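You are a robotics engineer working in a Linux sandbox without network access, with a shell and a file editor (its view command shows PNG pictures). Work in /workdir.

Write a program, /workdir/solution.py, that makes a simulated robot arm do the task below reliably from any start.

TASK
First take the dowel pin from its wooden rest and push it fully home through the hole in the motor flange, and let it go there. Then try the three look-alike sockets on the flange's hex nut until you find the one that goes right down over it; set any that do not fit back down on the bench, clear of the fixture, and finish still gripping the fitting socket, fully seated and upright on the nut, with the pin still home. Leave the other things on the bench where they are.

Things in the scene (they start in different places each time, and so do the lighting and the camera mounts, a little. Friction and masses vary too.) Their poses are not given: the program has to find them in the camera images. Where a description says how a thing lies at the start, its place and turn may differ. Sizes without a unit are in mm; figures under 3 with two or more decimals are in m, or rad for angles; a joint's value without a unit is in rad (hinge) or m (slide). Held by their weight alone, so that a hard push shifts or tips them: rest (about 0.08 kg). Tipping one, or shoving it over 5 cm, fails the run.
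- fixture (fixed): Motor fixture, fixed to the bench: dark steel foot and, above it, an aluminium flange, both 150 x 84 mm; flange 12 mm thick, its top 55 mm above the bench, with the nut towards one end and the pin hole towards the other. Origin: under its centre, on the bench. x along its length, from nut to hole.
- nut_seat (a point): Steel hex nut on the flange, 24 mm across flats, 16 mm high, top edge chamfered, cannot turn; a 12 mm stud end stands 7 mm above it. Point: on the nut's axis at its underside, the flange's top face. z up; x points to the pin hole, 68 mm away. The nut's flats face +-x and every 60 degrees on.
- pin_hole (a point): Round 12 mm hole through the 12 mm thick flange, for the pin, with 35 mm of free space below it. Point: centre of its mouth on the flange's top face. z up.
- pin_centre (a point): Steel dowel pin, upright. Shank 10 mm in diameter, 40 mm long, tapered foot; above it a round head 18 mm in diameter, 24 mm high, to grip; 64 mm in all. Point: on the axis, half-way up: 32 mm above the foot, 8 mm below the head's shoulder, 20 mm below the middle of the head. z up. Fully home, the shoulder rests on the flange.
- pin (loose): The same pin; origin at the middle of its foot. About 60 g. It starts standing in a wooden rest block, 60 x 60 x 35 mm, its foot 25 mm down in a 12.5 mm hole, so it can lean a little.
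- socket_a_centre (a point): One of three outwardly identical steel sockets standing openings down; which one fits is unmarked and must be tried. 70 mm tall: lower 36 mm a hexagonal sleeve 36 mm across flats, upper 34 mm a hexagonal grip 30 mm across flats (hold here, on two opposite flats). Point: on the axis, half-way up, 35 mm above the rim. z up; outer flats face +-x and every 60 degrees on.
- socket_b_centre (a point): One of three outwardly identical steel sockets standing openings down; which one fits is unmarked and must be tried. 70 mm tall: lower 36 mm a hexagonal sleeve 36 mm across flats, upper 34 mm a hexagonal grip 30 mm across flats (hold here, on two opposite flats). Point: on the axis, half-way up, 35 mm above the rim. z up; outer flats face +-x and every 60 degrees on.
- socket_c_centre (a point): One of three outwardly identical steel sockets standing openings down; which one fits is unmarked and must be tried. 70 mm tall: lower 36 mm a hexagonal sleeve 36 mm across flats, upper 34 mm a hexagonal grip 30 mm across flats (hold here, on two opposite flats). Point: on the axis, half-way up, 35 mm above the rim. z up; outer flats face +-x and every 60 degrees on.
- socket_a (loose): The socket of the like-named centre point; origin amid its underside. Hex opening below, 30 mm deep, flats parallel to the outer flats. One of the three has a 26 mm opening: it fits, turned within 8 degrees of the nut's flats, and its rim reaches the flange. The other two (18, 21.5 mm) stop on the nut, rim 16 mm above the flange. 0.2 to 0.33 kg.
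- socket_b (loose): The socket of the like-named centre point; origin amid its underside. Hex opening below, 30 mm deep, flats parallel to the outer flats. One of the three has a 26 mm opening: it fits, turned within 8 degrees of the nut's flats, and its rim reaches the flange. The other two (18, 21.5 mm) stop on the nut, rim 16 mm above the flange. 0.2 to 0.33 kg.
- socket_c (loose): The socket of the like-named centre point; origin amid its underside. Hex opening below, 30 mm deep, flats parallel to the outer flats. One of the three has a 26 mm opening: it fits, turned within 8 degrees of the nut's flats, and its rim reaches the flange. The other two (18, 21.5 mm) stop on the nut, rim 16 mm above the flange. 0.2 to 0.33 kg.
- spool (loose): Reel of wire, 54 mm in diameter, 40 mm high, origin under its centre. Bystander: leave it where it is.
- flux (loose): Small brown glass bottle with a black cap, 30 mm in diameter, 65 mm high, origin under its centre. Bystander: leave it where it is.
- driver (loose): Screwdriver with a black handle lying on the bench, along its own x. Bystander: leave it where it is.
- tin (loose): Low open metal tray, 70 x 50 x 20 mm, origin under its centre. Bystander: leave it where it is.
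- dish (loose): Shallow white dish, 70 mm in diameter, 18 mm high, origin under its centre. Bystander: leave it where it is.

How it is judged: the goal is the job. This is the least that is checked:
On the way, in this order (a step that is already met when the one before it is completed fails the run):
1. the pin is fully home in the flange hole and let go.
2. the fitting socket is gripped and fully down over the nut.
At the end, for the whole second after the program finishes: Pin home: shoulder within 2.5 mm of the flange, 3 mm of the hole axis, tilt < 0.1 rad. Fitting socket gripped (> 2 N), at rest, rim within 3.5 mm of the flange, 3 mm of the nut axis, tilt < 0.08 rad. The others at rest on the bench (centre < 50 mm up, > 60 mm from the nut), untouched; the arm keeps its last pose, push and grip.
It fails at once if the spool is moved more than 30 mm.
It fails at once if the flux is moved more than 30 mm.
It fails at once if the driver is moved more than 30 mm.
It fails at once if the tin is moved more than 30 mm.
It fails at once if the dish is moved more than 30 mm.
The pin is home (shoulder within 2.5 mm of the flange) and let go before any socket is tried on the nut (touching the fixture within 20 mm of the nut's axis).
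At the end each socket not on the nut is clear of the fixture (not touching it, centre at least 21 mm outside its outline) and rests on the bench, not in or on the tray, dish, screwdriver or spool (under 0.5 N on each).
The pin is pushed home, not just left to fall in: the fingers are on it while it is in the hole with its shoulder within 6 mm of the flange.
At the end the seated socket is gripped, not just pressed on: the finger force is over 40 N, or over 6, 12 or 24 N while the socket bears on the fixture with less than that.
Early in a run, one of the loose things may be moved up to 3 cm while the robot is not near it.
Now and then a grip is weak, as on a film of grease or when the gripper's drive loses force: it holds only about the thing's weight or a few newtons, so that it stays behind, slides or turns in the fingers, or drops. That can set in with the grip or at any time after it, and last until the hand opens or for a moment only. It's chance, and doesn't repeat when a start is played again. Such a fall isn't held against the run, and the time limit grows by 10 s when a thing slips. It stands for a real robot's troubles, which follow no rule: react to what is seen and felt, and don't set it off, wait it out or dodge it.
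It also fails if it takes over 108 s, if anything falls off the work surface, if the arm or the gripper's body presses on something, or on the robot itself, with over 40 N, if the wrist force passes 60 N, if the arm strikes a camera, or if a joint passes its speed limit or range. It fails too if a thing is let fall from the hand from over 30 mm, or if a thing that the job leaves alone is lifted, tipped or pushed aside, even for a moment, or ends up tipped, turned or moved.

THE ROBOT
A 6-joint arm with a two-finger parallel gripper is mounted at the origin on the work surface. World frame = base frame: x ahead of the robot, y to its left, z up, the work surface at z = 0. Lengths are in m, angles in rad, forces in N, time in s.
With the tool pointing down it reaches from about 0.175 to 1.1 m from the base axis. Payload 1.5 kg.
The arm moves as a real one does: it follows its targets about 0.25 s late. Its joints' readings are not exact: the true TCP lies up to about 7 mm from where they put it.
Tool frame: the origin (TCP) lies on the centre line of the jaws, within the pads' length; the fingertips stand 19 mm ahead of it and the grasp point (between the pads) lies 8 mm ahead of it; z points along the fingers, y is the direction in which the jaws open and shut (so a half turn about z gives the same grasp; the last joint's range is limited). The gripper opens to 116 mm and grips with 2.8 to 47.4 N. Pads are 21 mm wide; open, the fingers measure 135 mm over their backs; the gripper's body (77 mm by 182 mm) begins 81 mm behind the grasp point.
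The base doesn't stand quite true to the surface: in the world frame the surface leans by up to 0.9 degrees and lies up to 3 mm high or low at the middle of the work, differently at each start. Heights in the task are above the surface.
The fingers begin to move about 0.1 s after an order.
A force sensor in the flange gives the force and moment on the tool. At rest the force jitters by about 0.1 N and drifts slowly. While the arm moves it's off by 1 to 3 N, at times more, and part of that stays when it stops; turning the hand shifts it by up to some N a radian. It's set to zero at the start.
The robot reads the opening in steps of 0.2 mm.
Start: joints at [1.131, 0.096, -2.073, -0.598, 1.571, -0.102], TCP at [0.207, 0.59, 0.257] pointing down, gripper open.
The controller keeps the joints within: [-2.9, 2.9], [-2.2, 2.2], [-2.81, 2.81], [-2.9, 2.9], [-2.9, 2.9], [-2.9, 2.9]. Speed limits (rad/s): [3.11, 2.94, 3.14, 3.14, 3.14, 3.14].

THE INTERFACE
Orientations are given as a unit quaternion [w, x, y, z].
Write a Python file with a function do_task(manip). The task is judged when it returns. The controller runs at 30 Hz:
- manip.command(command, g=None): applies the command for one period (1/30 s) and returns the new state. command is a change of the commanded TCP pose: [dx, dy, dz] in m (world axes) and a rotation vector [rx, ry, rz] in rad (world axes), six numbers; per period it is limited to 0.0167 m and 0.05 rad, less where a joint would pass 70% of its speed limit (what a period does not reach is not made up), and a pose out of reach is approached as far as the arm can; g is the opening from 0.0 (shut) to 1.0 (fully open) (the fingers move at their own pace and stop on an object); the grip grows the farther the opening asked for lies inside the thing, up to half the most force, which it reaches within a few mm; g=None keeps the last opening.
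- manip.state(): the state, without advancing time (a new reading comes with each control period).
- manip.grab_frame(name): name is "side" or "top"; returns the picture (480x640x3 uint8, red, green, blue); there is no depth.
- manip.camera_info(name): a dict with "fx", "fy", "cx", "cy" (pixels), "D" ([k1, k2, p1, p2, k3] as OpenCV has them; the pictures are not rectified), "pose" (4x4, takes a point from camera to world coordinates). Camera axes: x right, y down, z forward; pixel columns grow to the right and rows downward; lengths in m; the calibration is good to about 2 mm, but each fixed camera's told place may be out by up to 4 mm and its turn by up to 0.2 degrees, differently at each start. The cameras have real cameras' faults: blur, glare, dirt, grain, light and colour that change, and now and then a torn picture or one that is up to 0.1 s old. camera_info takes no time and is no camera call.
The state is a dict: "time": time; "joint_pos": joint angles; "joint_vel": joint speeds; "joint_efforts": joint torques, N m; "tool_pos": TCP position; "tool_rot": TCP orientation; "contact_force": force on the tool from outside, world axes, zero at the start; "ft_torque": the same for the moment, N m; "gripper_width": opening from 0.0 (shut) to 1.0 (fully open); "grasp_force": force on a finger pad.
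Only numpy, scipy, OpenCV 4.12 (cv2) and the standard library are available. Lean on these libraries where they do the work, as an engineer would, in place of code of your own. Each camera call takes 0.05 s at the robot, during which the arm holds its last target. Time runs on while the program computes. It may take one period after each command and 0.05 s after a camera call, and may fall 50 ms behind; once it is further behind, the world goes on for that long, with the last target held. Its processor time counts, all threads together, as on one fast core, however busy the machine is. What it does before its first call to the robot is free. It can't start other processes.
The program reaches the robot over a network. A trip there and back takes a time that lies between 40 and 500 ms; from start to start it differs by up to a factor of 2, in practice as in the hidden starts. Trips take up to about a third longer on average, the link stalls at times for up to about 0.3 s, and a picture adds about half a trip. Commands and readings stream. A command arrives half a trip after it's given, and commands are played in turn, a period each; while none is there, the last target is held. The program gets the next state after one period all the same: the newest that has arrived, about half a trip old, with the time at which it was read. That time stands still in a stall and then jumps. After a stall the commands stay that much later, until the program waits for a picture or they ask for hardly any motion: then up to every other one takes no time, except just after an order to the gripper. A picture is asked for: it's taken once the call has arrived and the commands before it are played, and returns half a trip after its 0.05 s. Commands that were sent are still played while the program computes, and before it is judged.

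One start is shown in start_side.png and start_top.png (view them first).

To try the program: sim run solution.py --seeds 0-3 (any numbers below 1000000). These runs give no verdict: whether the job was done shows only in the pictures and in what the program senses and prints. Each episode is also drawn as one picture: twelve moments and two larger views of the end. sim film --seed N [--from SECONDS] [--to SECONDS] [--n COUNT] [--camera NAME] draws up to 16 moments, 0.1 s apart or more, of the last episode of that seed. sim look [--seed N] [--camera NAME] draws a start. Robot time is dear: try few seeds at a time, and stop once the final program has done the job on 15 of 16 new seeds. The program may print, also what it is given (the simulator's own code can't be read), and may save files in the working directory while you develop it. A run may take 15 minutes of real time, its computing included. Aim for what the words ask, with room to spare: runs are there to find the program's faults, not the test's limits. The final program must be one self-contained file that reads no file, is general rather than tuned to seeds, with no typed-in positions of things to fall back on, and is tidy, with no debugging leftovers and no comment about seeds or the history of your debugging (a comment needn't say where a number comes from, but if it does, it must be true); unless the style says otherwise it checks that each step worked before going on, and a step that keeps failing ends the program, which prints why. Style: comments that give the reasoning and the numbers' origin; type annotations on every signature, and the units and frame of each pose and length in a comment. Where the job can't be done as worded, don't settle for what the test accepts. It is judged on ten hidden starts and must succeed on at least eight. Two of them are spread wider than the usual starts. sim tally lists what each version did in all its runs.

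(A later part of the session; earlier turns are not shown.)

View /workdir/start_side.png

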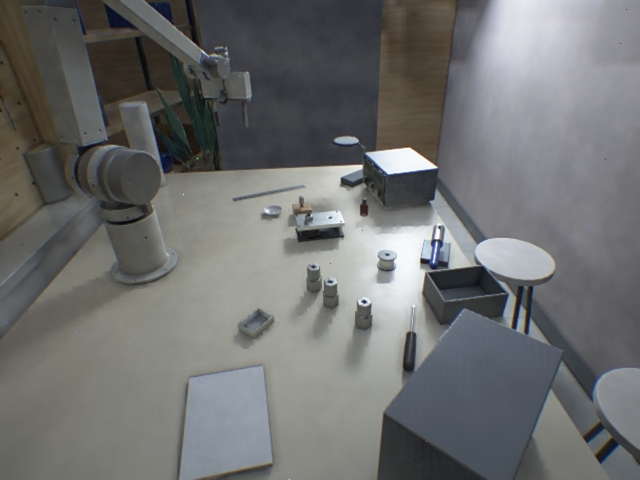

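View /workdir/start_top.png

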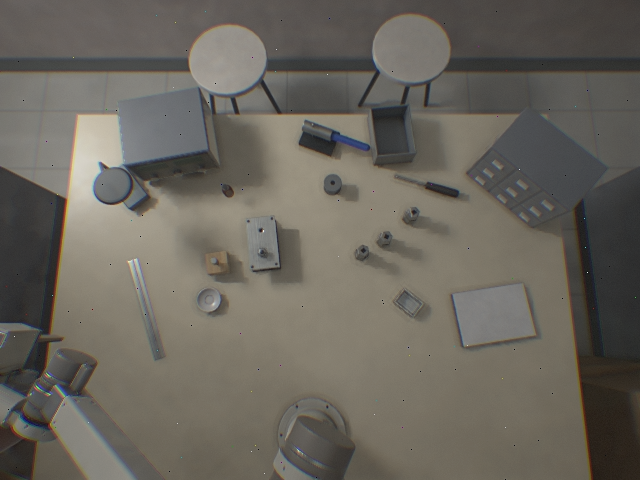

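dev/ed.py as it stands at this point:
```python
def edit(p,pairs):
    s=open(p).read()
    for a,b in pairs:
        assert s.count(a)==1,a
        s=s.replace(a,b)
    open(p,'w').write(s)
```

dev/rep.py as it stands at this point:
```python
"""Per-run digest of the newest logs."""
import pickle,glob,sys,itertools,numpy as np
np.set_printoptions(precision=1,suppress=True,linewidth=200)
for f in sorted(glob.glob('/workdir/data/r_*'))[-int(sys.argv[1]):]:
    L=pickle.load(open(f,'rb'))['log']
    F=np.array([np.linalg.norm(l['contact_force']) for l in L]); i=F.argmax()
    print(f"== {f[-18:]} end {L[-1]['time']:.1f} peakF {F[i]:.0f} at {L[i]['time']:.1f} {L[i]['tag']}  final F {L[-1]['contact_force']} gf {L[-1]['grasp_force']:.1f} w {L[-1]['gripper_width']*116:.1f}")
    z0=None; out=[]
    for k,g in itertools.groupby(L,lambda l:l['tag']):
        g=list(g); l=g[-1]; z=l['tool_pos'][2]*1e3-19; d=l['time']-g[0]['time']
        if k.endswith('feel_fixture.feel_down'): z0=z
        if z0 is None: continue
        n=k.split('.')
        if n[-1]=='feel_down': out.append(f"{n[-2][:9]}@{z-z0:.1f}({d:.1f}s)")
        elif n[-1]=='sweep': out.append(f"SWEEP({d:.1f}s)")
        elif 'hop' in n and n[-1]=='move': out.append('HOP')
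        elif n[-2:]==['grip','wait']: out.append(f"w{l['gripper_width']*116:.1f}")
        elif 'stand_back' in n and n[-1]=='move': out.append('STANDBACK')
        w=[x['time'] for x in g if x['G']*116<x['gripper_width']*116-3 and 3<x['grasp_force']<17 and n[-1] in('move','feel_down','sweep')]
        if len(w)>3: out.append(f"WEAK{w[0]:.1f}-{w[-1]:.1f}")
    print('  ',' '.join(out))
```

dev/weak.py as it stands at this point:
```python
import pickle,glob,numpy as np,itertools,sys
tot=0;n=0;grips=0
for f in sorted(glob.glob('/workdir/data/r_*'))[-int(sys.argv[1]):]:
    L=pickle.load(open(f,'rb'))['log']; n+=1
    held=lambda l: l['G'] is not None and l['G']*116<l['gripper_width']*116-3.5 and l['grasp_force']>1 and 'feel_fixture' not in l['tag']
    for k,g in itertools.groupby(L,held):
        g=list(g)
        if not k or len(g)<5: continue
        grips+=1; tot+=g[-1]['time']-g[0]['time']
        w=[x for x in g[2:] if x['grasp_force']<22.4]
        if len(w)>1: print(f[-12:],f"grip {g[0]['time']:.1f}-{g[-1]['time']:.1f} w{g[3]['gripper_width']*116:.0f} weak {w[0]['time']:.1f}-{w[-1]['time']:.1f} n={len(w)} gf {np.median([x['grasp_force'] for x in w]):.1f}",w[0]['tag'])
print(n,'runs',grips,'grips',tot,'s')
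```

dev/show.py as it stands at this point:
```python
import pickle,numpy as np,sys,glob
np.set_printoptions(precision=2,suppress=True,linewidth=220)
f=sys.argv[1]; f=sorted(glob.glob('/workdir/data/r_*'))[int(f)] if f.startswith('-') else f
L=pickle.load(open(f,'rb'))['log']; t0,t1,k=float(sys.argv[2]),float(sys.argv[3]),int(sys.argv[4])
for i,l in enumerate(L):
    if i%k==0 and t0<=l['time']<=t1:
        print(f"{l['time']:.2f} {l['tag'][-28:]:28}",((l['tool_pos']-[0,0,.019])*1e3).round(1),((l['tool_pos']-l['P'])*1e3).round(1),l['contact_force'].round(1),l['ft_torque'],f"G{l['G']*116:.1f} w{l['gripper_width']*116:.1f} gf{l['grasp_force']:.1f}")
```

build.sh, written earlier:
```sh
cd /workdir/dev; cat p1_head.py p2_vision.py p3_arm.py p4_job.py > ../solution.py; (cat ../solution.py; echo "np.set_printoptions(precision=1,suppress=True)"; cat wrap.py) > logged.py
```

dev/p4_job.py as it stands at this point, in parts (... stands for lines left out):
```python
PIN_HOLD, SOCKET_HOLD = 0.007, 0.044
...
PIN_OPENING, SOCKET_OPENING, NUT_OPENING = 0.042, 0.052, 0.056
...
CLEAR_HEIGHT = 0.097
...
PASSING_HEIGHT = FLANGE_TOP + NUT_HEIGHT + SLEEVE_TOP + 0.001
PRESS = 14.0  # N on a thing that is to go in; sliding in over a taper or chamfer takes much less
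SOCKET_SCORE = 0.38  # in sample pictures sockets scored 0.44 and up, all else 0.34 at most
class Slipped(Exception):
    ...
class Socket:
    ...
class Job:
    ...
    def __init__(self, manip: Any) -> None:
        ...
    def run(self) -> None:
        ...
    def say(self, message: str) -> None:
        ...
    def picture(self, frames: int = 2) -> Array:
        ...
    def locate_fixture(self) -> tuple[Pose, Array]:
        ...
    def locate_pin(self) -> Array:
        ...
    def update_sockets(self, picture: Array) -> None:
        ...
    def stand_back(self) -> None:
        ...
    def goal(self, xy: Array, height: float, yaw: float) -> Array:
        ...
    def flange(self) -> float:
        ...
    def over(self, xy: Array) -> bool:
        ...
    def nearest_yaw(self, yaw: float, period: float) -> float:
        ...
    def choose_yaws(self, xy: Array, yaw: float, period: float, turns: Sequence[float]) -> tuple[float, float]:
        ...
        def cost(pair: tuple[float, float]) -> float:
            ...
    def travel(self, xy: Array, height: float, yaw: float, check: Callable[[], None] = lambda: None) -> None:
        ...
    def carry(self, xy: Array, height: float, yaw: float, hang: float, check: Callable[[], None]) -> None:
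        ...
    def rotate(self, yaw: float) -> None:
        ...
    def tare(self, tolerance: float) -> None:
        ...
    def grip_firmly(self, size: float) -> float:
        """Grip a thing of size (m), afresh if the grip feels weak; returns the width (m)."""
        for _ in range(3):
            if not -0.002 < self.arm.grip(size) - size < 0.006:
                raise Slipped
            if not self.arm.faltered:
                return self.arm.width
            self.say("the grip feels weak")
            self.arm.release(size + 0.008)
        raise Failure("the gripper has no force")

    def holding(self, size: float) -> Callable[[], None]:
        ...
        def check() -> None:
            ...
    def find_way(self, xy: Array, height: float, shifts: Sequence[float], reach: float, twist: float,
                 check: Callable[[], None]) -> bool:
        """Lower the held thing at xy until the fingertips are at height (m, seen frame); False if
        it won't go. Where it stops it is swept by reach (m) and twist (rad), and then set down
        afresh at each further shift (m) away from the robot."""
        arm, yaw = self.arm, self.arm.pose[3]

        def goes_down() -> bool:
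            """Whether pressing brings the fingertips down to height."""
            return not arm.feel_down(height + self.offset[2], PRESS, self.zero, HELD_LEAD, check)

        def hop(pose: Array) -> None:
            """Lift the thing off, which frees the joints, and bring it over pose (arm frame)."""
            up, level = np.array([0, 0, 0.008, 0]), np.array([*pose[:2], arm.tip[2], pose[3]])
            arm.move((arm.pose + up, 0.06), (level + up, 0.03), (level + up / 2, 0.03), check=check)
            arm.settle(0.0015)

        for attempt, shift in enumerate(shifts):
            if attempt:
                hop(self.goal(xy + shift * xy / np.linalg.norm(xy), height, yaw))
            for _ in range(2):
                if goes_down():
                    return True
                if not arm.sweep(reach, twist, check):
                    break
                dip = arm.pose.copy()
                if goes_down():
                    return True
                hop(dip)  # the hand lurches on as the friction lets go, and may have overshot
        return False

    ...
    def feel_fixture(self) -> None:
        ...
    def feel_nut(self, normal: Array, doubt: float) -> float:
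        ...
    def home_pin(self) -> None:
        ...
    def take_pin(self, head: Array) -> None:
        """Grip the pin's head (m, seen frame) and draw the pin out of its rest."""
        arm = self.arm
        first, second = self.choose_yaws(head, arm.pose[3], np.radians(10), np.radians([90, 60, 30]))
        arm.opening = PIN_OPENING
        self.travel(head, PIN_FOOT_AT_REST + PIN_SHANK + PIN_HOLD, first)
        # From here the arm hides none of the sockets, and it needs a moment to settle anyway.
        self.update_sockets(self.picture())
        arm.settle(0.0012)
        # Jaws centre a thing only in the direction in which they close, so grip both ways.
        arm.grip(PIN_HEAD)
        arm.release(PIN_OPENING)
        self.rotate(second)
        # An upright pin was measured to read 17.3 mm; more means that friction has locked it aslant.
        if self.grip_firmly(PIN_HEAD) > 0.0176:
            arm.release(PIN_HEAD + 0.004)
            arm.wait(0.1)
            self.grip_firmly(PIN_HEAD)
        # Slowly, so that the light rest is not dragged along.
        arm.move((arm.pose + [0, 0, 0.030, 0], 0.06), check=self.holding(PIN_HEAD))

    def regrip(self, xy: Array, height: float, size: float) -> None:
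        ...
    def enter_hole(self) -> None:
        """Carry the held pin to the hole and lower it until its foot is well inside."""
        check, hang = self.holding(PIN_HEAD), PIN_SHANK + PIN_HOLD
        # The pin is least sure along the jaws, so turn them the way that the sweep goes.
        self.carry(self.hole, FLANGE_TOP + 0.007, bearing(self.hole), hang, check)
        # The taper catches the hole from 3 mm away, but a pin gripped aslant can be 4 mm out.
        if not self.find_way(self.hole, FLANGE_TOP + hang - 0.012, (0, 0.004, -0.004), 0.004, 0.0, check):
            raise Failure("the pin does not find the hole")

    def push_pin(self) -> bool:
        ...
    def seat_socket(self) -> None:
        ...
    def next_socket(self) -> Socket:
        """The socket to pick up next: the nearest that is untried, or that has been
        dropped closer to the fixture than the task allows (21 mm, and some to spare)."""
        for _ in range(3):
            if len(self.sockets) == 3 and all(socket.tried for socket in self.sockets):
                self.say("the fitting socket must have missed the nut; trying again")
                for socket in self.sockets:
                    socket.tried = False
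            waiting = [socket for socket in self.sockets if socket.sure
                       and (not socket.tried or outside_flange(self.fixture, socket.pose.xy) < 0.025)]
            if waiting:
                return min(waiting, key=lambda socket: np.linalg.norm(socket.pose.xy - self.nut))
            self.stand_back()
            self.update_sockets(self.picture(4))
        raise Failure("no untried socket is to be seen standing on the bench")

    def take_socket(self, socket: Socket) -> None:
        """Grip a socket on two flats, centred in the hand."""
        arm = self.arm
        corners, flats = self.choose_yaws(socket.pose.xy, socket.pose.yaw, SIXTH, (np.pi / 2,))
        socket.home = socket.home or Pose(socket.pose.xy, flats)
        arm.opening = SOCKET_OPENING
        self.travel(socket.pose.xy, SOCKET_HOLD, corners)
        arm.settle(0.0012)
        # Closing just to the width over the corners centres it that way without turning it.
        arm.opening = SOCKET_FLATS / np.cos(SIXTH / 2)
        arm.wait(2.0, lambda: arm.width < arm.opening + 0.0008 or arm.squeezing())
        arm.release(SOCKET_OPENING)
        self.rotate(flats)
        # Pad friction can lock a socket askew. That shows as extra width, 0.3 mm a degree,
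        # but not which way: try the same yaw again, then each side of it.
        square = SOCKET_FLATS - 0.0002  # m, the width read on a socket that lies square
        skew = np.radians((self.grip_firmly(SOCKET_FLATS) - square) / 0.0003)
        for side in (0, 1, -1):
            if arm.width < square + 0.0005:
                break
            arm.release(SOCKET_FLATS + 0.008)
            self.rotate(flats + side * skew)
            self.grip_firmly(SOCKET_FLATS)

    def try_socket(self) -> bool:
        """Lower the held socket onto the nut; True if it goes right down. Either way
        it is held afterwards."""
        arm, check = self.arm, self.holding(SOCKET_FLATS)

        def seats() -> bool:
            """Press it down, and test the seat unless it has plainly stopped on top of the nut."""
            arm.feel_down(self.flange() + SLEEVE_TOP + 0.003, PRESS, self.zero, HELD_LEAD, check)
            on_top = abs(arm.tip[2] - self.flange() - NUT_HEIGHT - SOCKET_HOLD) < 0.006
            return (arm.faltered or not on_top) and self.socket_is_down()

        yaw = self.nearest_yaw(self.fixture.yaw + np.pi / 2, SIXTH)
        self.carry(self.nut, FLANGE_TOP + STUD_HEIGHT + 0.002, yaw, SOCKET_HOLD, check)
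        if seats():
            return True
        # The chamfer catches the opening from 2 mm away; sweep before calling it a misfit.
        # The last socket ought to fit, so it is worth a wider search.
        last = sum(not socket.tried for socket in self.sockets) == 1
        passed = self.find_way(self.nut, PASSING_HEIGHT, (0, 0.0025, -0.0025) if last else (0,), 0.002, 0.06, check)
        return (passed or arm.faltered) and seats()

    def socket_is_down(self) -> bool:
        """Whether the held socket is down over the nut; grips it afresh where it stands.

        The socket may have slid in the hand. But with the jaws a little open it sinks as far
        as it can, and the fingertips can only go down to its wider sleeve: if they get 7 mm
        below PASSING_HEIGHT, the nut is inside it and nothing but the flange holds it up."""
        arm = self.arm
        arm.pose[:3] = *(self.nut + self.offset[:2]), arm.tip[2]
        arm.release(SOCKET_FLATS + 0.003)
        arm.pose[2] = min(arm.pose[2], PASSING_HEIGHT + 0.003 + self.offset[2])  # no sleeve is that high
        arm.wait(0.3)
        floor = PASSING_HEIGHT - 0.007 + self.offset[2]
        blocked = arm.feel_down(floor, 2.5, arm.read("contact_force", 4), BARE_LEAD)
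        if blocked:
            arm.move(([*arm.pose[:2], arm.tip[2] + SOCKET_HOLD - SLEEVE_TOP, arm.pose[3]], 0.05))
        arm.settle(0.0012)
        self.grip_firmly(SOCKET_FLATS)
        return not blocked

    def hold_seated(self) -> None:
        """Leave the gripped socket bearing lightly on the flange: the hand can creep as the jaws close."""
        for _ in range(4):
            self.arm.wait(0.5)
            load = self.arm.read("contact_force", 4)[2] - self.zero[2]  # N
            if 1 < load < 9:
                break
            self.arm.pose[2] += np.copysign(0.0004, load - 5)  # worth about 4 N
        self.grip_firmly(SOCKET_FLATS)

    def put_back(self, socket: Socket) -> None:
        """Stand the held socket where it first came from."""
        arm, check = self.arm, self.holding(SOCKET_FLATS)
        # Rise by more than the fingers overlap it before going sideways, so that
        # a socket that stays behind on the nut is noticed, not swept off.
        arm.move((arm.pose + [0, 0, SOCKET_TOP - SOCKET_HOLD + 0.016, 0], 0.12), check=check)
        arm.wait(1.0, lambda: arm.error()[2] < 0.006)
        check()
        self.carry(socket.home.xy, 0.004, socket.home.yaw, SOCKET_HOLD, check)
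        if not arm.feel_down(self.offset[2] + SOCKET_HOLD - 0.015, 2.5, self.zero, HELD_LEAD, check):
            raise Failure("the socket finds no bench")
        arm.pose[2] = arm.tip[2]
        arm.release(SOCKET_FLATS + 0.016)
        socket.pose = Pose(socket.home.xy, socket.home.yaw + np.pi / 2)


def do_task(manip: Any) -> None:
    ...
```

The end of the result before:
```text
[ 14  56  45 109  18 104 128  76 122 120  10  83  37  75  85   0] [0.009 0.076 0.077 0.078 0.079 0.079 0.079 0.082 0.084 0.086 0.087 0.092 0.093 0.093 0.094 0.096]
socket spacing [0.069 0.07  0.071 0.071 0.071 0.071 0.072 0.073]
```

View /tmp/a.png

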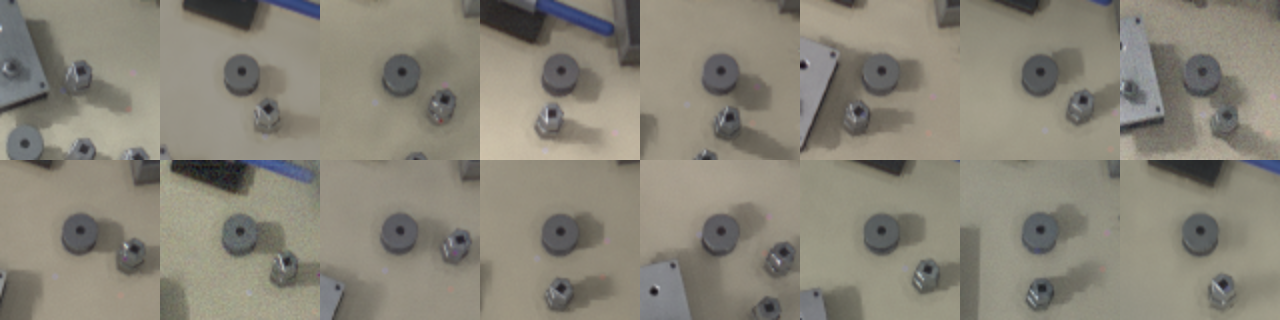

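```bash
cd /workdir; python3 - <<'E'
import sys; sys.path.insert(0,'dev')
from ed import edit
edit('dev/p4_job.py',[
('''        arm.pose[2] = min(arm.pose[2], PASSING_HEIGHT + 0.003 + self.offset[2])  # no sleeve is that high
        arm.wait(0.3)
        floor = PASSING_HEIGHT - 0.007 + self.offset[2]
        blocked = arm.feel_down(floor, 2.5,''','''        passing = PASSING_HEIGHT + self.offset[2]
        if arm.pose[2] > passing + 0.003:
            arm.move(([*arm.pose[:2], passing + 0.003, arm.pose[3]], 0.05))
            arm.settle()
        arm.wait(0.3)
        blocked = arm.feel_down(passing - 0.007, 2.5,'''),
('''        for _ in range(3):
            if not -0.002 < self.arm.grip(size) - size < 0.006:
                raise Slipped
            if not self.arm.faltered:
''','''        # A thing held aslant also reads a little low, so the last try asks for less.
        for least in (FIRM_GRIP, FIRM_GRIP, 0.8 * FIRM_GRIP):
            if not -0.002 < self.arm.grip(size) - size < 0.006:
                raise Slipped
            if self.arm.read("grasp_force") > least:
''')])
E
sh dev/build.sh; sim run dev/logged.py --seeds 97,200,201,202; python3 dev/rep.py 4; python3 dev/weak.py 4
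```

```text
seed 97: ran (80.58 s, 0.49 s of it while the program computed)
  peaks (forces smoothed over 0.04 s; joint_speed as a share of its limit): {'wrist_N': 28.76, 'joint_speed': 0.43}
  printed:
     14.6 s  the nut is felt [-3.8 -2.7 -1.8] mm from where it was seen
     31.0 s  the pin is home
     43.8 s  this socket does not fit
     59.1 s  this socket does not fit
     79.2 s  the fitting socket is seated
seed 200: ran (83.24 s, 0.46 s of it while the program computed)
  peaks (forces smoothed over 0.04 s; joint_speed as a share of its limit): {'wrist_N': 28.35, 'joint_speed': 0.44}
  printed:
     17.1 s  the nut is felt [-0.6  0.2 -1.7] mm from where it was seen
     46.3 s  the pin is home
     59.5 s  this socket does not fit
     81.8 s  the fitting socket is seated
seed 201: ran (82.58 s, 0.42 s of it while the program computed)
  peaks (forces smoothed over 0.04 s; joint_speed as a share of its limit): {'wrist_N': 22.24, 'joint_speed': 0.45}
  printed:
     16.1 s  the nut is felt [-3.3 -4.7 -5.3] mm from where it was seen
     33.6 s  the pin is home
     45.5 s  this socket does not fit
     61.7 s  this socket does not fit
     80.5 s  the grip feels weak
     81.2 s  the fitting socket is seated
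seed 202: ran (83.48 s, 0.49 s of it while the program computed)
  peaks (forces smoothed over 0.04 s; joint_speed as a share of its limit): {'wrist_N': 26.63, 'joint_speed': 0.51}
  printed:
     16.3 s  the nut is felt [-3.2 -1.2 -4.6] mm from where it was seen
     35.1 s  the pin is home
     46.5 s  this socket does not fit
     62.6 s  this socket does not fit
     82.0 s  the fitting socket is seated
seed 97 drawn, picture: /workdir/pics/film_59_97.png
seed 200 drawn, picture: /workdir/pics/film_59_200.png
seed 201 drawn, picture: /workdir/pics/film_59_201.png
seed 202 drawn, picture: /workdir/pics/film_59_202.png
4 run
== 1799225034.717.pkl end 81.2 peakF 22 at 33.5 push_pin.release.wait  final F [ 1.9 -1.7 -2.5] gf 23.6 w 29.8
   feel_fixt@0.0(4.4s) w17.5 w17.5 goes_down@35.5(3.3s) push_pin@4.2(4.1s) w29.8 seats@61.6(2.1s) goes_down@61.6(0.5s) SWEEP(1.5s) put_back@-11.3(1.1s) w30.0 seats@62.7(2.1s) goes_down@62.6(0.5s) SWEEP(1.6s) put_back@-11.3(1.0s) w29.8 seats@47.6(4.4s) socket_is@46.5(0.1s) w29.8 w30.0 w29.8
== 1799225036.895.pkl end 79.2 peakF 32 at 7.5 run.feel_fixture.wait  final F [-1.2  0.3 -3. ] gf 23.6 w 29.8
   feel_fixt@0.0(3.6s) w17.5 w17.3 goes_down@35.4(3.6s) push_pin@7.4(3.8s) w30.2 seats@56.9(2.9s) SWEEP(2.5s) put_back@-10.6(1.0s) w29.8 seats@58.6(2.4s) SWEEP(1.6s) put_back@-11.2(1.1s) w30.0 seats@42.0(5.4s) w29.8 w29.8
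== 1799225037.578.pkl end 82.0 peakF 27 at 8.7 run.feel_fixture.wait  final F [ 3.6 -1.6  0.6] gf 23.7 w 29.8
   feel_fixt@0.0(4.4s) w17.3 w17.7 w17.5 goes_down@35.4(4.0s) push_pin@6.7(4.5s) w30.0 seats@61.2(2.2s) SWEEP(1.7s) put_back@-10.9(1.2s) w29.8 seats@58.8(2.5s) SWEEP(1.8s) put_back@-11.3(1.3s) w29.8 seats@44.4(5.4s) w29.8 w29.8
== 1799225037.812.pkl end 81.8 peakF 29 at 8.1 run.feel_fixture.wait  final F [-2.1  2.   2.9] gf 23.7 w 29.8
   feel_fixt@0.0(3.7s) w17.5 w17.3 goes_down@46.8(2.3s) SWEEP(3.2s) HOP goes_down@47.5(1.6s) SWEEP(3.0s) HOP goes_down@35.5(3.5s) push_pin@7.9(4.0s) w30.0 seats@58.4(2.9s) SWEEP(2.6s) put_back@-10.7(1.3s) w29.8 seats@39.4(6.1s) w29.8 w29.8
5034.717.pkl grip 79.9-80.5 w30 weak 80.1-80.5 n=13 gf 6.0 seat_socket.hold_seated.wait
4 runs 19 grips 171.2498 s
```

```bash
cd /workdir; python3 dev/show.py data/r_1799225037.812.pkl 18.5 42 9; python3 dev/show.py data/r_1799225036.895.pkl 70.3 70.9 9;  python3 dev/show.py data/r_1799225036.895.pkl 76 80 4; python3 dev/show.py data/r_1799225034.717.pkl 78 82 5
```

View /workdir/pics/film_59_200.png

```text
18.55 take_pin.travel.move         [557.1  47.2  94.8] [ -31.3 -141.2    0.3] [-1.7 -2.7  0.1] [-0.06  0.05 -0.02] G42.0 w42.0 gf0.0
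18.86 take_pin.travel.move         [584.5 158.2 100.5] [ -24.3 -120.    14.4] [-1.2 -0.5 -1. ] [-0.    0.02 -0.01] G42.0 w42.0 gf0.0
19.16 take_pin.travel.move         [606.  255.1  95.3] [ -0.3 -12.   43.8] [0.2 2.2 1.3] [ 0.12 -0.04 -0.  ] G42.0 w42.0 gf0.0
20.01 take_pin.grip.wait           [606.6 267.4  55.5] [0.4 0.3 1.1] [-0.2  0.1  0.3] [-0.01  0.01 -0.  ] G13.0 w42.0 gf0.0
20.32 take_pin.grip.wait           [606.5 267.5  55.3] [0.3 0.4 0.8] [ 0.1 -0.3 -0.3] [-0. -0. -0.] G13.0 w28.9 gf0.0
20.62 take_pin.release.wait        [606.5 267.5  55.3] [0.2 0.4 0.8] [-0.  -0.1 -0. ] [ 0.01  0.02 -0.  ] G42.0 w17.5 gf23.5
20.91 take_pin.rotate.move         [606.5 267.5  55.3] [0.3 0.4 0.8] [-0.2 -0.1  0. ] [-0.    0.01  0.  ] G42.0 w36.9 gf0.0
21.21 take_pin.rotate.move         [606.5 267.5  55.3] [0.3 0.4 0.8] [0.4 0.  0.4] [0.01 0.01 0.01] G42.0 w42.0 gf0.0
21.51 take_pin.rotate.move         [606.5 267.5  55.3] [0.3 0.4 0.8] [-0.4  0.5  0.2] [-0.   -0.01 -0.01] G42.0 w42.0 gf0.0
21.82 take_pin.rotate.move         [606.5 267.5  55.3] [0.3 0.4 0.8] [ 0.2 -0.1 -0.5] [-0.   -0.01  0.  ] G42.0 w42.0 gf0.0
22.12 take_pin.rotate.move         [606.5 267.5  55.3] [0.3 0.4 0.8] [-0.4  0.1  0.1] [-0.01 -0.02 -0.01] G42.0 w42.0 gf0.0
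22.41 grip_firmly.grip.wait        [606.5 267.5  55.3] [0.3 0.4 0.8] [ 0.2  0.3 -0.4] [-0.01  0.   -0.  ] G13.0 w42.0 gf0.0
22.71 grip_firmly.grip.wait        [606.5 267.5  55.3] [0.3 0.4 0.8] [ 0.2  0.4 -0.2] [ 0.   -0.01 -0.01] G13.0 w22.4 gf0.0
23.01 home_pin.take_pin.move       [606.5 267.5  55.3] [ 0.3  0.4 -3.1] [ 0.1  0.5 -0.1] [ 0.03 -0.02 -0.01] G13.0 w17.3 gf23.6
23.31 home_pin.take_pin.move       [606.5 267.5  55.6] [  0.2   0.4 -22.5] [ 0.7  0.4 -1.1] [-0.01 -0.03 -0.  ] G13.0 w17.3 gf23.6
23.62 home_pin.take_pin.move       [606.5 267.6  74. ] [  0.2   0.4 -11.1] [ 0.8  0.9 -0.6] [-0.01 -0.03 -0.  ] G13.0 w17.3 gf23.6
23.92 carry.travel.move            [606.8 267.6  85. ] [  0.5   0.5 -20.6] [ 0.4  0.3 -1.1] [-0.   -0.02 -0.  ] G13.0 w17.3 gf23.6
24.21 carry.travel.move            [605.4 267.2  97.8] [ -1.3  21.2 -47.7] [ 0.5 -0.3 -1.4] [ 0.   -0.01  0.  ] G13.0 w17.3 gf23.6
24.52 carry.travel.move            [610.7 255.7 142.5] [  1.  140.5   1.1] [-0.3  2.1 -0.1] [ 0.16 -0.01 -0.01] G13.0 w17.3 gf23.6
24.80 carry.travel.move            [615.  156.8 147.9] [  2.6 159.6   6.5] [ 1.1  0.9 -0.7] [ 0.01 -0.   -0.02] G13.0 w17.3 gf23.6
25.12 enter_hole.carry.move        [617.8  37.2 147.5] [ 5.3 44.6  6.2] [ 1.  -0.7  0.3] [-0.08 -0.02  0.  ] G13.0 w17.3 gf23.6
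25.38 enter_hole.carry.move        [617.   -1.5 146.9] [ 4.5  5.9 36.3] [ 0.1 -0.  -0.1] [-0.04 -0.    0.01] G13.0 w17.3 gf23.6
25.71 enter_hole.carry.move        [613.4  -5.4 128.7] [ 0.8  2.  22.4] [-0.4  0.3 -0.8] [0.   0.02 0.01] G13.0 w17.3 gf23.6
26.02 find_way.goes_down.feel_down [612.2  -6.7 108. ] [-0.3  0.7  1.7] [ 0.4  0.7 -1. ] [-0.01 -0.    0.  ] G13.0 w17.3 gf23.6
26.32 find_way.goes_down.feel_down [612.9  -6.9 107.6] [0.3 0.5 3.1] [-0.1  0.3 -0.5] [-0.02 -0.01 -0.02] G13.0 w17.3 gf23.6
26.61 find_way.goes_down.feel_down [613.1  -7.  106.1] [0.5 0.5 2.7] [ 0.3  0.6 -0.6] [-0.   -0.    0.01] G13.0 w17.3 gf23.6
26.92 find_way.goes_down.feel_down [612.5  -7.1 104.4] [-0.   0.5  2.6] [-0.1  0.3 -0.8] [ 0.01  0.01 -0.  ] G13.0 w17.3 gf23.6
27.21 find_way.goes_down.feel_down [612.7  -7.1 103.1] [0.1 0.5 2.9] [ 0.3  0.4 -0.4] [-0.02 -0.01  0.02] G13.0 w17.3 gf23.6
27.51 find_way.goes_down.feel_down [613.   -7.1 101.6] [0.4 0.4 3. ] [ 0.5  0.1 -0.4] [-0.01 -0.01  0.01] G13.0 w17.3 gf23.6
27.81 find_way.goes_down.feel_down [613.3  -7.1 100.5] [0.7 0.4 3. ] [-0.4  0.6  4.8] [ 0.04  0.12 -0.02] G13.0 w17.3 gf23.6
28.12 find_way.goes_down.feel_down [614.   -7.2 100.2] [1.5 0.3 3. ] [-1.6  1.2 10.3] [ 0.16  0.38 -0.  ] G13.0 w17.3 gf23.7
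28.42 enter_hole.find_way.sweep    [614.3  -7.2 100.1] [1.9 0.7 3. ] [-2.1  1.2 12.5] [ 0.21  0.47 -0.02] G13.0 w17.3 gf23.7
28.72 enter_hole.find_way.sweep    [614.4  -7.2 100. ] [2.  2.1 3. ] [-2.2  1.2 13. ] [ 0.23  0.51 -0.01] G13.0 w17.3 gf23.7
29.01 enter_hole.find_way.sweep    [614.7  -8.4 100.2] [2.2 2.5 3.2] [-2.1  3.5 15.2] [0.72 0.48 0.01] G13.0 w17.3 gf23.6
29.32 enter_hole.find_way.sweep    [615.1 -10.  100.6] [ 2.6 -4.   3.5] [-1.4  3.3 17.3] [0.75 0.32 0.01] G13.0 w17.3 gf23.7
29.62 enter_hole.find_way.sweep    [615.1 -10.5 100.6] [ 2.6 -5.9  3.6] [-1.4  2.7 17.9] [0.53 0.26 0.01] G13.0 w17.3 gf23.7
29.91 enter_hole.find_way.sweep    [615.1 -10.1 100.6] [ 2.6 -7.1  3.6] [-1.4  0.8 17.1] [ 0.01  0.23 -0.01] G13.0 w17.3 gf23.7
30.21 enter_hole.find_way.sweep    [615.   -9.4 100.6] [ 2.5 -7.8  3.5] [-0.7 -2.2 15.8] [-0.73  0.17 -0.02] G13.0 w17.5 gf23.9
30.52 enter_hole.find_way.sweep    [615.   -8.4 100.6] [ 2.4 -8.3  3.5] [-0.7 -3.3 15. ] [-0.98  0.13 -0.04] G13.0 w17.5 gf23.9
30.81 enter_hole.find_way.sweep    [615.   -6.8 100.6] [ 2.4 -8.3  3.5] [-0.6 -3.  14.1] [-0.92  0.1  -0.04] G13.0 w17.5 gf23.9
31.12 enter_hole.find_way.sweep    [615.   -5.3 100.6] [ 2.4 -8.2  3.5] [-0.9 -2.9 13.9] [-0.86  0.06 -0.03] G13.0 w17.5 gf23.9
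31.42 enter_hole.find_way.sweep    [615.1  -3.8 100.6] [ 2.4 -8.2  3.5] [-0.5 -3.  14.5] [-0.91  0.01 -0.02] G13.0 w17.5 gf23.9
31.72 find_way.hop.move            [615.1  -2.3 100.6] [2.6 0.2 1.4] [ 0.1 -3.4 16.2] [-0.91 -0.03 -0.02] G13.0 w17.5 gf23.9
32.01 find_way.hop.move            [615.1  -1.7 100.6] [-1.1  5.5 -7. ] [-0.4 -3.2 16.4] [-0.95 -0.05 -0.03] G13.0 w17.5 gf23.9
32.32 find_way.hop.move            [611.4  -4.  100.6] [-5.2  3.5 -2.6] [ 0.2  0.6 -1.4] [ 0.01 -0.    0.01] G13.0 w17.3 gf23.6
32.62 hop.settle.wait              [615.1  -7.  103.9] [-1.5  0.6  0.2] [-0.   0.3 -0.7] [ 0.01 -0.02 -0.02] G13.0 w17.3 gf23.6
32.91 find_way.goes_down.feel_down [616.2  -7.1 104.8] [-0.4  0.5  2.8] [-0.2  0.2 -1. ] [ 0.   -0.01 -0.  ] G13.0 w17.3 gf23.6
33.22 find_way.goes_down.feel_down [616.6  -7.1 104.7] [-0.2  0.5  2.8] [-0.3  0.6 -0.9] [ 0.01 -0.02 -0.02] G13.0 w17.3 gf23.6
33.52 find_way.goes_down.feel_down [616.8  -7.2 102.8] [0.  0.4 2.9] [-0.   0.2 -0.7] [ 0.01  0.01 -0.01] G13.0 w17.3 gf23.6
33.82 find_way.goes_down.feel_down [617.1  -7.2 101.2] [0.3 0.4 2.9] [ 0.1  0.5 -0.3] [-0. -0. -0.] G13.0 w17.3 gf23.6
34.12 find_way.goes_down.feel_down [618.1  -7.3 100.9] [1.4 0.3 3. ] [-1.3  1.3  8.3] [ 0.16  0.34 -0.01] G13.0 w17.3 gf23.6
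34.42 enter_hole.find_way.sweep    [618.8  -7.3 100.8] [2.1 1.  3. ] [-2.   1.6  9.9] [ 0.16  0.53 -0.01] G13.0 w17.3 gf23.7
34.72 enter_hole.find_way.sweep    [619.   -7.5 100.9] [2.3 2.4 3. ] [-1.9  1.7  9.6] [ 0.26  0.52 -0.  ] G13.0 w17.3 gf23.6
35.01 enter_hole.find_way.sweep    [619.1  -8.6 100.9] [2.4 2.7 3.1] [-1.2  2.8  9.4] [0.49 0.27 0.01] G13.0 w17.3 gf23.6
35.32 enter_hole.find_way.sweep    [619.1 -10.  100.9] [ 2.3 -3.3  3.1] [-0.5  3.2  9.4] [0.64 0.12 0.01] G13.0 w17.3 gf23.6
35.61 enter_hole.find_way.sweep    [619.1 -10.6 100.9] [ 2.4 -5.4  3.1] [-0.5  2.6  7.8] [0.53 0.11 0.01] G13.0 w17.3 gf23.6
35.91 enter_hole.find_way.sweep    [619.1 -10.1 100.9] [ 2.3 -6.4  3.1] [-0.5  0.2  7.4] [-0.18  0.09 -0.01] G13.0 w17.3 gf23.7
36.21 enter_hole.find_way.sweep    [619.1  -8.9 100.9] [ 2.3 -6.6  3.1] [ 0.  -2.   6.7] [-0.52  0.03 -0.  ] G13.0 w17.3 gf23.7
36.50 enter_hole.find_way.sweep    [619.1  -7.4 100.9] [ 2.3 -6.6  3.1] [-0.1 -1.7  6.5] [-0.47  0.01 -0.01] G13.0 w17.3 gf23.7
36.82 enter_hole.find_way.sweep    [619.1  -5.8 100.9] [ 2.3 -6.5  3.1] [-0.1 -1.6  6.6] [-0.51 -0.02 -0.01] G13.0 w17.3 gf23.7
37.10 enter_hole.find_way.sweep    [619.2  -4.4 100.9] [ 2.3 -6.6  3.1] [-0.3 -1.8  6.6] [-0.49 -0.01 -0.  ] G13.0 w17.3 gf23.7
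37.41 find_way.hop.move            [619.2  -2.8 100.9] [ 2.4 -0.2  2.2] [-0.  -1.6  6.7] [-0.46 -0.03 -0.03] G13.0 w17.3 gf23.7
37.72 find_way.hop.move            [619.2  -2.3 100.9] [ 7.   3.1 -6.8] [ 0.  -1.8  6.9] [-0.47 -0.01 -0.01] G13.0 w17.3 gf23.7
38.01 find_way.hop.move            [617.9  -3.8 107.8] [9.5 4.  3.6] [ 0.7  0.2 -0.2] [ 0.   -0.03  0.  ] G13.0 w17.3 gf23.6
38.18 hop.settle.wait              [612.8  -6.2 109.1] [4.1 1.3 5.1] [ 0.2  0.4 -0. ] [-0.   -0.01 -0.  ] G13.0 w17.3 gf23.6
38.60 find_way.goes_down.feel_down [609.3  -7.  106.6] [0.6 0.5 3.1] [ 0.1  0.5 -0.8] [ 0.   -0.01 -0.01] G13.0 w17.3 gf23.6
38.92 find_way.goes_down.feel_down [608.9  -7.1 105. ] [0.3 0.4 2.5] [ 0.3  0.5 -0.8] [-0.01 -0.    0.01] G13.0 w17.3 gf23.6
39.22 find_way.goes_down.feel_down [608.8  -7.1 103.6] [0.2 0.4 2.9] [-0.1  0.7 -0.7] [-0.01 -0.01 -0.01] G13.0 w17.3 gf23.6
39.52 find_way.goes_down.feel_down [608.8  -7.1 101.8] [0.2 0.4 2.9] [ 0.2  0.4 -0.4] [-0.01 -0.01 -0.01] G13.0 w17.3 gf23.6
39.80 find_way.goes_down.feel_down [608.8  -7.1 100.3] [0.2 0.4 2.8] [-0.2  0.6 -0.5] [-0.01 -0.   -0.  ] G13.0 w17.3 gf23.6
40.11 find_way.goes_down.feel_down [608.9  -7.1  98.8] [0.3 0.4 2.9] [ 0.1  0.7 -0.2] [ 0.08 -0.07 -0.02] G13.0 w17.3 gf23.6
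40.41 find_way.goes_down.feel_down [608.9  -7.   97.2] [0.4 0.4 2.9] [ 0.6  1.7 -0. ] [ 0.33 -0.23  0.  ] G13.0 w17.3 gf23.6
40.72 find_way.goes_down.feel_down [608.9  -7.   95.5] [0.3 0.5 2.9] [1.3 1.9 0.1] [ 0.39 -0.27  0.02] G13.0 w17.3 gf23.6
41.01 find_way.goes_down.feel_down [608.8  -7.   93.9] [0.2 0.5 2.9] [1.1 2.2 0.1] [ 0.42 -0.31  0.01] G13.0 w17.3 gf23.6
41.32 find_way.goes_down.feel_down [608.8  -7.   92.3] [0.2 0.5 2.9] [1.6 2.1 0.1] [ 0.43 -0.31  0.01] G13.0 w17.3 gf23.6
41.61 find_way.goes_down.feel_down [608.8  -7.   90.7] [0.2 0.5 2.9] [1.6 2.  0. ] [ 0.43 -0.3   0.02] G13.0 w17.3 gf23.6
41.92 find_way.goes_down.feel_down [608.8  -7.1  89. ] [0.2 0.4 1.8] [1.5 2.3 0.2] [ 0.49 -0.33  0.02] G13.0 w17.3 gf23.6
70.30 try_socket.carry.move        [526.7  63.1 136.7] [-5.1 -6.8 13.8] [-1.1  0.6 -2.5] [ 0.06 -0.03 -0.02] G25.0 w30.0 gf23.6
70.59 tare.settle.wait             [531.   68.3 128.3] [-0.8 -1.7  7.1] [-0.4  0.2 -2.2] [ 0.   -0.03  0.01] G25.0 w30.0 gf23.6
70.90 try_socket.seats.feel_down   [532.7  70.  122.8] [0.9 0.  2.9] [-0.9  0.2 -2.4] [-0.   -0.03  0.01] G25.0 w30.0 gf23.6
76.06 try_socket.seats.feel_down   [533.3  70.5  95.2] [1.3 0.9 3.2] [-3.2  0.2  9.7] [0.02 0.59 0.  ] G25.0 w30.0 gf23.7
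76.20 socket_is_down.release.wait  [533.6  70.5  95.2] [1.6 0.9 0.9] [-9.5 -0.2 18.5] [ 0.04  1.93 -0.01] G33.0 w30.0 gf23.7
76.33 socket_is_down.release.wait  [533.7  70.5  95.2] [1.7 0.9 0.9] [-11.1  -0.4  19.8] [-0.01  2.24  0.01] G33.0 w30.0 gf23.7
76.47 seats.socket_is_down.wait    [533.5  70.5  95. ] [1.5 0.9 0.7] [-0.5  0.2  0.5] [ 0.01 -0.06 -0.  ] G33.0 w32.7 gf0.0
76.60 seats.socket_is_down.wait    [533.2  70.5  94.7] [1.2 0.9 0.5] [-0.9  0.  -0.1] [0.   0.   0.01] G33.0 w33.1 gf0.0
76.73 seats.socket_is_down.wait    [532.4  70.5  94.1] [ 0.4  0.9 -0.1] [-0.9 -0.2  0.2] [ 0.   -0.02 -0.  ] G33.0 w33.1 gf0.0
76.87 grip_firmly.grip.wait        [532.1  70.5  93.9] [ 0.1  0.9 -0.4] [-0.5 -0.   0.4] [-0.01 -0.1   0.01] G25.0 w33.1 gf0.2
76.99 grip_firmly.grip.wait        [531.9  70.5  93.8] [-0.1  0.9 -0.5] [-0.3 -0.5  0.8] [-0.1  -0.14 -0.01] G25.0 w32.9 gf0.4
77.13 grip_firmly.grip.wait        [531.8  70.   93.8] [-0.2  0.4 -0.5] [-0.4  0.2 -1.3] [ 0.05 -0.04 -0.  ] G25.0 w29.8 gf23.6
77.26 seat_socket.hold_seated.wait [531.6  69.9  94. ] [-0.4  0.3 -0.2] [-0.6 -0.  -2.4] [ 0.01 -0.01  0.  ] G25.0 w29.8 gf23.6
77.40 seat_socket.hold_seated.wait [531.8  69.9  94.5] [-0.2  0.3  0.2] [-0.7 -0.  -2.9] [ 0.   -0.01  0.  ] G25.0 w29.8 gf23.6
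77.53 seat_socket.hold_seated.wait [531.9  69.9  94.7] [-0.1  0.3  0.4] [-0.8 -0.  -2.9] [-0. -0.  0.] G25.0 w29.8 gf23.6
77.67 seat_socket.hold_seated.wait [531.9  69.9  94.8] [-0.1  0.3  0.9] [-1. -0. -3.] [-0.01  0.01 -0.  ] G25.0 w29.8 gf23.6
77.80 seat_socket.hold_seated.wait [531.9  69.9  94.8] [-0.1  0.3  1. ] [-1.1 -0.1 -2.7] [-0.01 -0.   -0.01] G25.0 w29.8 gf23.6
77.93 seat_socket.hold_seated.wait [531.9  69.9  94.8] [-0.1  0.3  1. ] [-0.7 -0.1 -2.5] [ 0.01 -0.01  0.  ] G25.0 w29.8 gf23.6
78.07 seat_socket.hold_seated.wait [531.9  69.9  94.8] [-0.1  0.3  1. ] [-1.1 -0.2 -2.7] [-0.01 -0.    0.01] G25.0 w29.8 gf23.6
78.19 seat_socket.hold_seated.wait [531.9  69.8  94.8] [-0.1  0.2  1.4] [-1.2 -0.1 -2.7] [-0.   -0.01  0.  ] G25.0 w29.8 gf23.6
78.33 seat_socket.hold_seated.wait [531.9  69.8  94.8] [-0.1  0.2  1.4] [-1.   0.2 -2.7] [-0.01 -0.01 -0.01] G25.0 w29.8 gf23.6
78.47 seat_socket.hold_seated.wait [531.9  69.8  94.8] [-0.1  0.2  1.4] [-0.9  0.1 -2.7] [-0.01 -0.01  0.  ] G25.0 w29.8 gf23.6
78.59 seat_socket.hold_seated.wait [531.9  69.8  94.8] [-0.1  0.2  1.4] [-0.8  0.1 -2.9] [-0.01 -0.01 -0.  ] G25.0 w29.8 gf23.6
78.73 seat_socket.hold_seated.wait [531.7  69.8  94.7] [-0.3  0.2  1.7] [-1.1  0.1 -2.9] [ 0.01 -0.01  0.01] G25.0 w29.8 gf23.6
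78.86 seat_socket.hold_seated.wait [531.7  69.8  94.7] [-0.3  0.2  1.7] [-0.8 -0.  -2.6] [ 0.01 -0.01  0.01] G25.0 w29.8 gf23.6
78.99 seat_socket.hold_seated.wait [532.   69.8  94.9] [-0.   0.2  1.8] [-0.6  0.1 -2.5] [ 0.01 -0.02  0.01] G25.0 w29.8 gf23.6
79.13 seat_socket.hold_seated.wait [531.8  69.8  94.1] [-0.2  0.2  1.1] [-1.2  0.3 -2.8] [-0.01 -0.01  0.01] G25.0 w29.8 gf23.6
78.16 try_socket.seats.feel_down   [644.2   1.1  99.7] [0.3 0.8 3. ] [ 2.7 -1.8 -2.4] [ 0.05  0.04 -0.05] G25.0 w29.8 gf23.6
78.33 try_socket.seats.feel_down   [643.9   1.1  98.5] [-0.1  0.8  2.9] [ 2.5 -2.  -2.3] [-0.08 -0.02 -0.04] G25.0 w29.8 gf23.6
78.49 try_socket.seats.feel_down   [644.    1.1  97.6] [-0.   0.8  3.1] [ 2.4 -1.8 -1.8] [-0.02  0.01 -0.03] G25.0 w29.8 gf23.6
78.66 try_socket.seats.feel_down   [644.7   1.1  97.4] [0.7 0.8 3.3] [ 1.5 -1.5  5. ] [-0.03  0.32 -0.05] G25.0 w29.8 gf23.6
78.83 socket_is_down.release.wait  [645.3   1.   97.3] [1.3 0.7 1.1] [-3.4 -2.3 15.4] [-0.22  1.42 -0.06] G33.0 w29.8 gf23.6
78.99 socket_is_down.release.wait  [645.4   0.9  97.3] [1.4 0.7 1.1] [-5.8 -2.4 16.9] [-0.18  1.88 -0.05] G33.0 w29.8 gf23.6
79.16 seats.socket_is_down.wait    [645.2   1.   97. ] [1.2 0.8 0.7] [ 2.5 -1.8  1.1] [ 0.04  0.04 -0.03] G33.0 w32.7 gf0.0
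79.33 seats.socket_is_down.wait    [645.1   1.   96.9] [1.1 0.8 0.6] [ 2.6 -2.   0.9] [ 0.03  0.04 -0.04] G33.0 w33.1 gf0.0
79.49 ats.socket_is_down.feel_down [644.3   1.1  96.3] [0.3 0.9 0.4] [ 2.3 -1.6  0.5] [ 0.04  0.04 -0.04] G33.0 w33.1 gf0.0
79.67 grip_firmly.grip.wait        [644.    1.1  96. ] [0.  0.9 0.3] [ 2.1 -1.7  0.5] [ 0.04  0.05 -0.04] G25.0 w33.1 gf0.0
79.78 grip_firmly.grip.wait        [644.    1.1  96. ] [0.  0.9 0.3] [ 2.3 -1.6  0.8] [ 0.04  0.06 -0.02] G25.0 w33.1 gf0.0
80.00 seat_socket.hold_seated.wait [644.    1.2  96. ] [0.  1.  0.3] [ 2.4 -2.   1. ] [ 0.04  0.06 -0.03] G25.0 w29.8 gf23.6
80.17 seat_socket.hold_seated.wait [644.    1.2  96. ] [0.  1.  0.3] [ 2.4 -1.7  1. ] [ 0.1   0.04 -0.03] G25.0 w30.0 gf6.0
80.33 seat_socket.hold_seated.wait [644.    1.2  96. ] [0.  1.  0.3] [ 2.1 -1.8  0.9] [ 0.1   0.01 -0.04] G25.0 w30.0 gf6.0
80.50 grip_firmly.grip.wait        [644.    0.7  96. ] [0.  0.5 0.3] [ 2.3 -1.4  0.5] [ 0.18  0.03 -0.03] G25.0 w30.0 gf6.0
80.65 grip_firmly.release.wait     [644.    0.5  96. ] [0.  0.3 0.3] [ 2.2 -1.3  0.2] [ 0.18  0.02 -0.03] G38.0 w30.0 gf6.0
80.83 grip_firmly.grip.wait        [644.    0.5  96. ] [0.  0.3 0.3] [ 2.3 -1.9  0.5] [ 0.03  0.05 -0.04] G25.0 w36.7 gf0.0
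80.99 grip_firmly.grip.wait        [644.    0.5  96. ] [0.  0.3 0.3] [ 2.4 -1.6  0.5] [ 0.04  0.03 -0.05] G25.0 w37.8 gf0.0
81.16 grip_firmly.grip.wait        [644.    0.5  96.1] [-0.   0.3  0.4] [ 1.9 -1.7 -2.5] [ 0.05  0.06 -0.04] G25.0 w29.8 gf23.6
```

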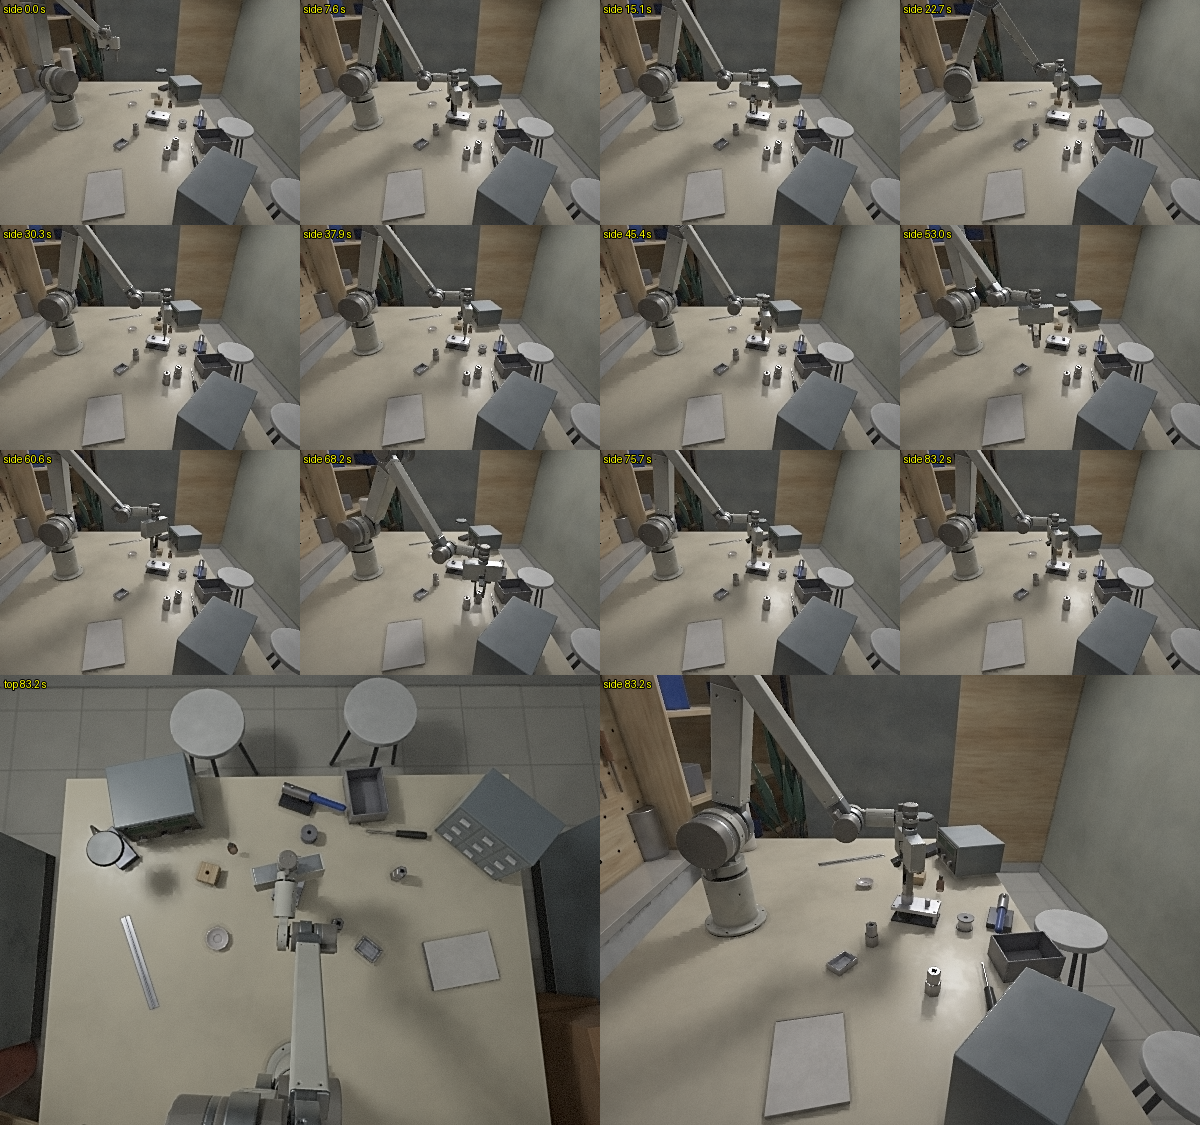

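```bash
cd /workdir; python3 - <<'E'
import sys; sys.path.insert(0,'dev')
from ed import edit
s=open('dev/p4_job.py').read()
a=s.index('    def hold_seated('); b=s.index('    def put_back(')
s=s[:a]+'''    def hold_seated(self) -> None:
        """See that the grip stays firm and that the socket bears lightly on the flange."""
        for _ in range(5):
            self.arm.wait(0.7)
            load = self.arm.read("contact_force", 4)[2] - self.zero[2]  # N
            if self.arm.faltered:
                self.grip_firmly(SOCKET_FLATS)
            elif 1 < load < 9:
                return
            else:
                self.arm.pose[2] += np.copysign(0.0004, load - 5)  # worth about 4 N

'''+s[b:]
open('dev/p4_job.py','w').write(s)
edit('dev/p4_job.py',[
('(0, 0.004, -0.004)','(0, -0.004, 0.004)'),('(0, 0.0025, -0.0025)','(0, -0.0025, 0.0025)'),
('''        afresh at each further shift (m) away from the robot."""''','''        afresh at each further shift (m) away from the robot. Pressing makes the hand creep some
        2 mm outwards, so an inward shift is the better one to try first."""'''),
('''        arm.settle(0.0012)
        self.grip_firmly(SOCKET_FLATS)
        return not blocked''','''        arm.settle(0.0012)
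        arm.pose[2] = arm.tip[2] - 0.0005  # so that the hand does not creep up with it
        self.grip_firmly(SOCKET_FLATS)
        return not blocked''')])
E
sh dev/build.sh
for k in A B; do cp dev/logged.py dev/inject$k.py; done
cat >> dev/injectA.py <<'E'
_cmd=_M.command
def _fake(s,c,g=None):
    st=dict(_cmd(s,c,g)); names=[]; f=_sys._getframe(1)
    while f: names.append(f.f_code.co_name); f=f.f_back
    s.n=getattr(s,'n',0)+1 if 'carry' in names else 0
    if s.n==12 and 'put_back' not in names: st['grasp_force']=10.
    if s.n==12 and 'put_back' in names: st['grasp_force']=10.
    return st
_M.command=_fake
E
cat >> dev/injectB.py <<'E'
_cmd=_M.command; _done=set()
def _fake(s,c,g=None):
    st=dict(_cmd(s,c,g)); names=[]; f=_sys._getframe(1)
    while f: names.append(f.f_code.co_name); f=f.f_back
    z=st['tool_pos'][2]-.019
    for key,cond in(('pin','push_pin' in names and z<.075),('back','put_back' in names),('seat','seats' in names and z<.104)):
        if cond and key not in _done: _done.add(key); st['gripper_width']-=.04
    return st
_M.command=_fake
E
(sim run dev/injectA.py --seeds 200 > /tmp/A.txt 2>&1; sim run dev/injectB.py --seeds 200 > /tmp/B.txt 2>&1); cat /tmp/A.txt /tmp/B.txt; python3 dev/rep.py 2
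```

```text
seed 200: ran (94.11 s, 0.54 s of it while the program computed)
  peaks (forces smoothed over 0.04 s; joint_speed as a share of its limit): {'wrist_N': 28.85, 'joint_speed': 0.44}
  printed:
     17.1 s  the nut is felt [-0.6  0.2 -1.7] mm from where it was seen
     25.1 s  the grip faltered on the way
     40.0 s  the pin is home
     46.9 s  the grip faltered on the way
     64.0 s  this socket does not fit
     65.7 s  the grip faltered on the way
     81.3 s  the grip faltered on the way
     92.7 s  the fitting socket is seated
seed 200 drawn, picture: /workdir/pics/film_60_200.png
1 run
seed 200: ran (89.64 s, 0.43 s of it while the program computed)
  peaks (forces smoothed over 0.04 s; joint_speed as a share of its limit): {'wrist_N': 31.04, 'joint_speed': 0.44}
  printed:
     16.9 s  the nut is felt [-0.7  0.2 -1.7] mm from where it was seen
     37.5 s  the pin slipped
     43.2 s  the pin is home
     56.3 s  this socket does not fit
     56.3 s  the socket slipped
     62.9 s  this socket does not fit
     80.2 s  the socket slipped
     88.2 s  the fitting socket is seated
seed 200 drawn, picture: /workdir/pics/film_61_200.png
1 run
== 1799225180.804.pkl end 92.7 peakF 29 at 91.1 release.wait.step  final F [-0.2  0.9  0.5] gf 23.7 w 29.8
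   
== 1799225273.596.pkl end 88.2 peakF 31 at 8.1 feel_fixture.wait.step  final F [-4.2  0.2  6.6] gf 23.7 w 29.8
```

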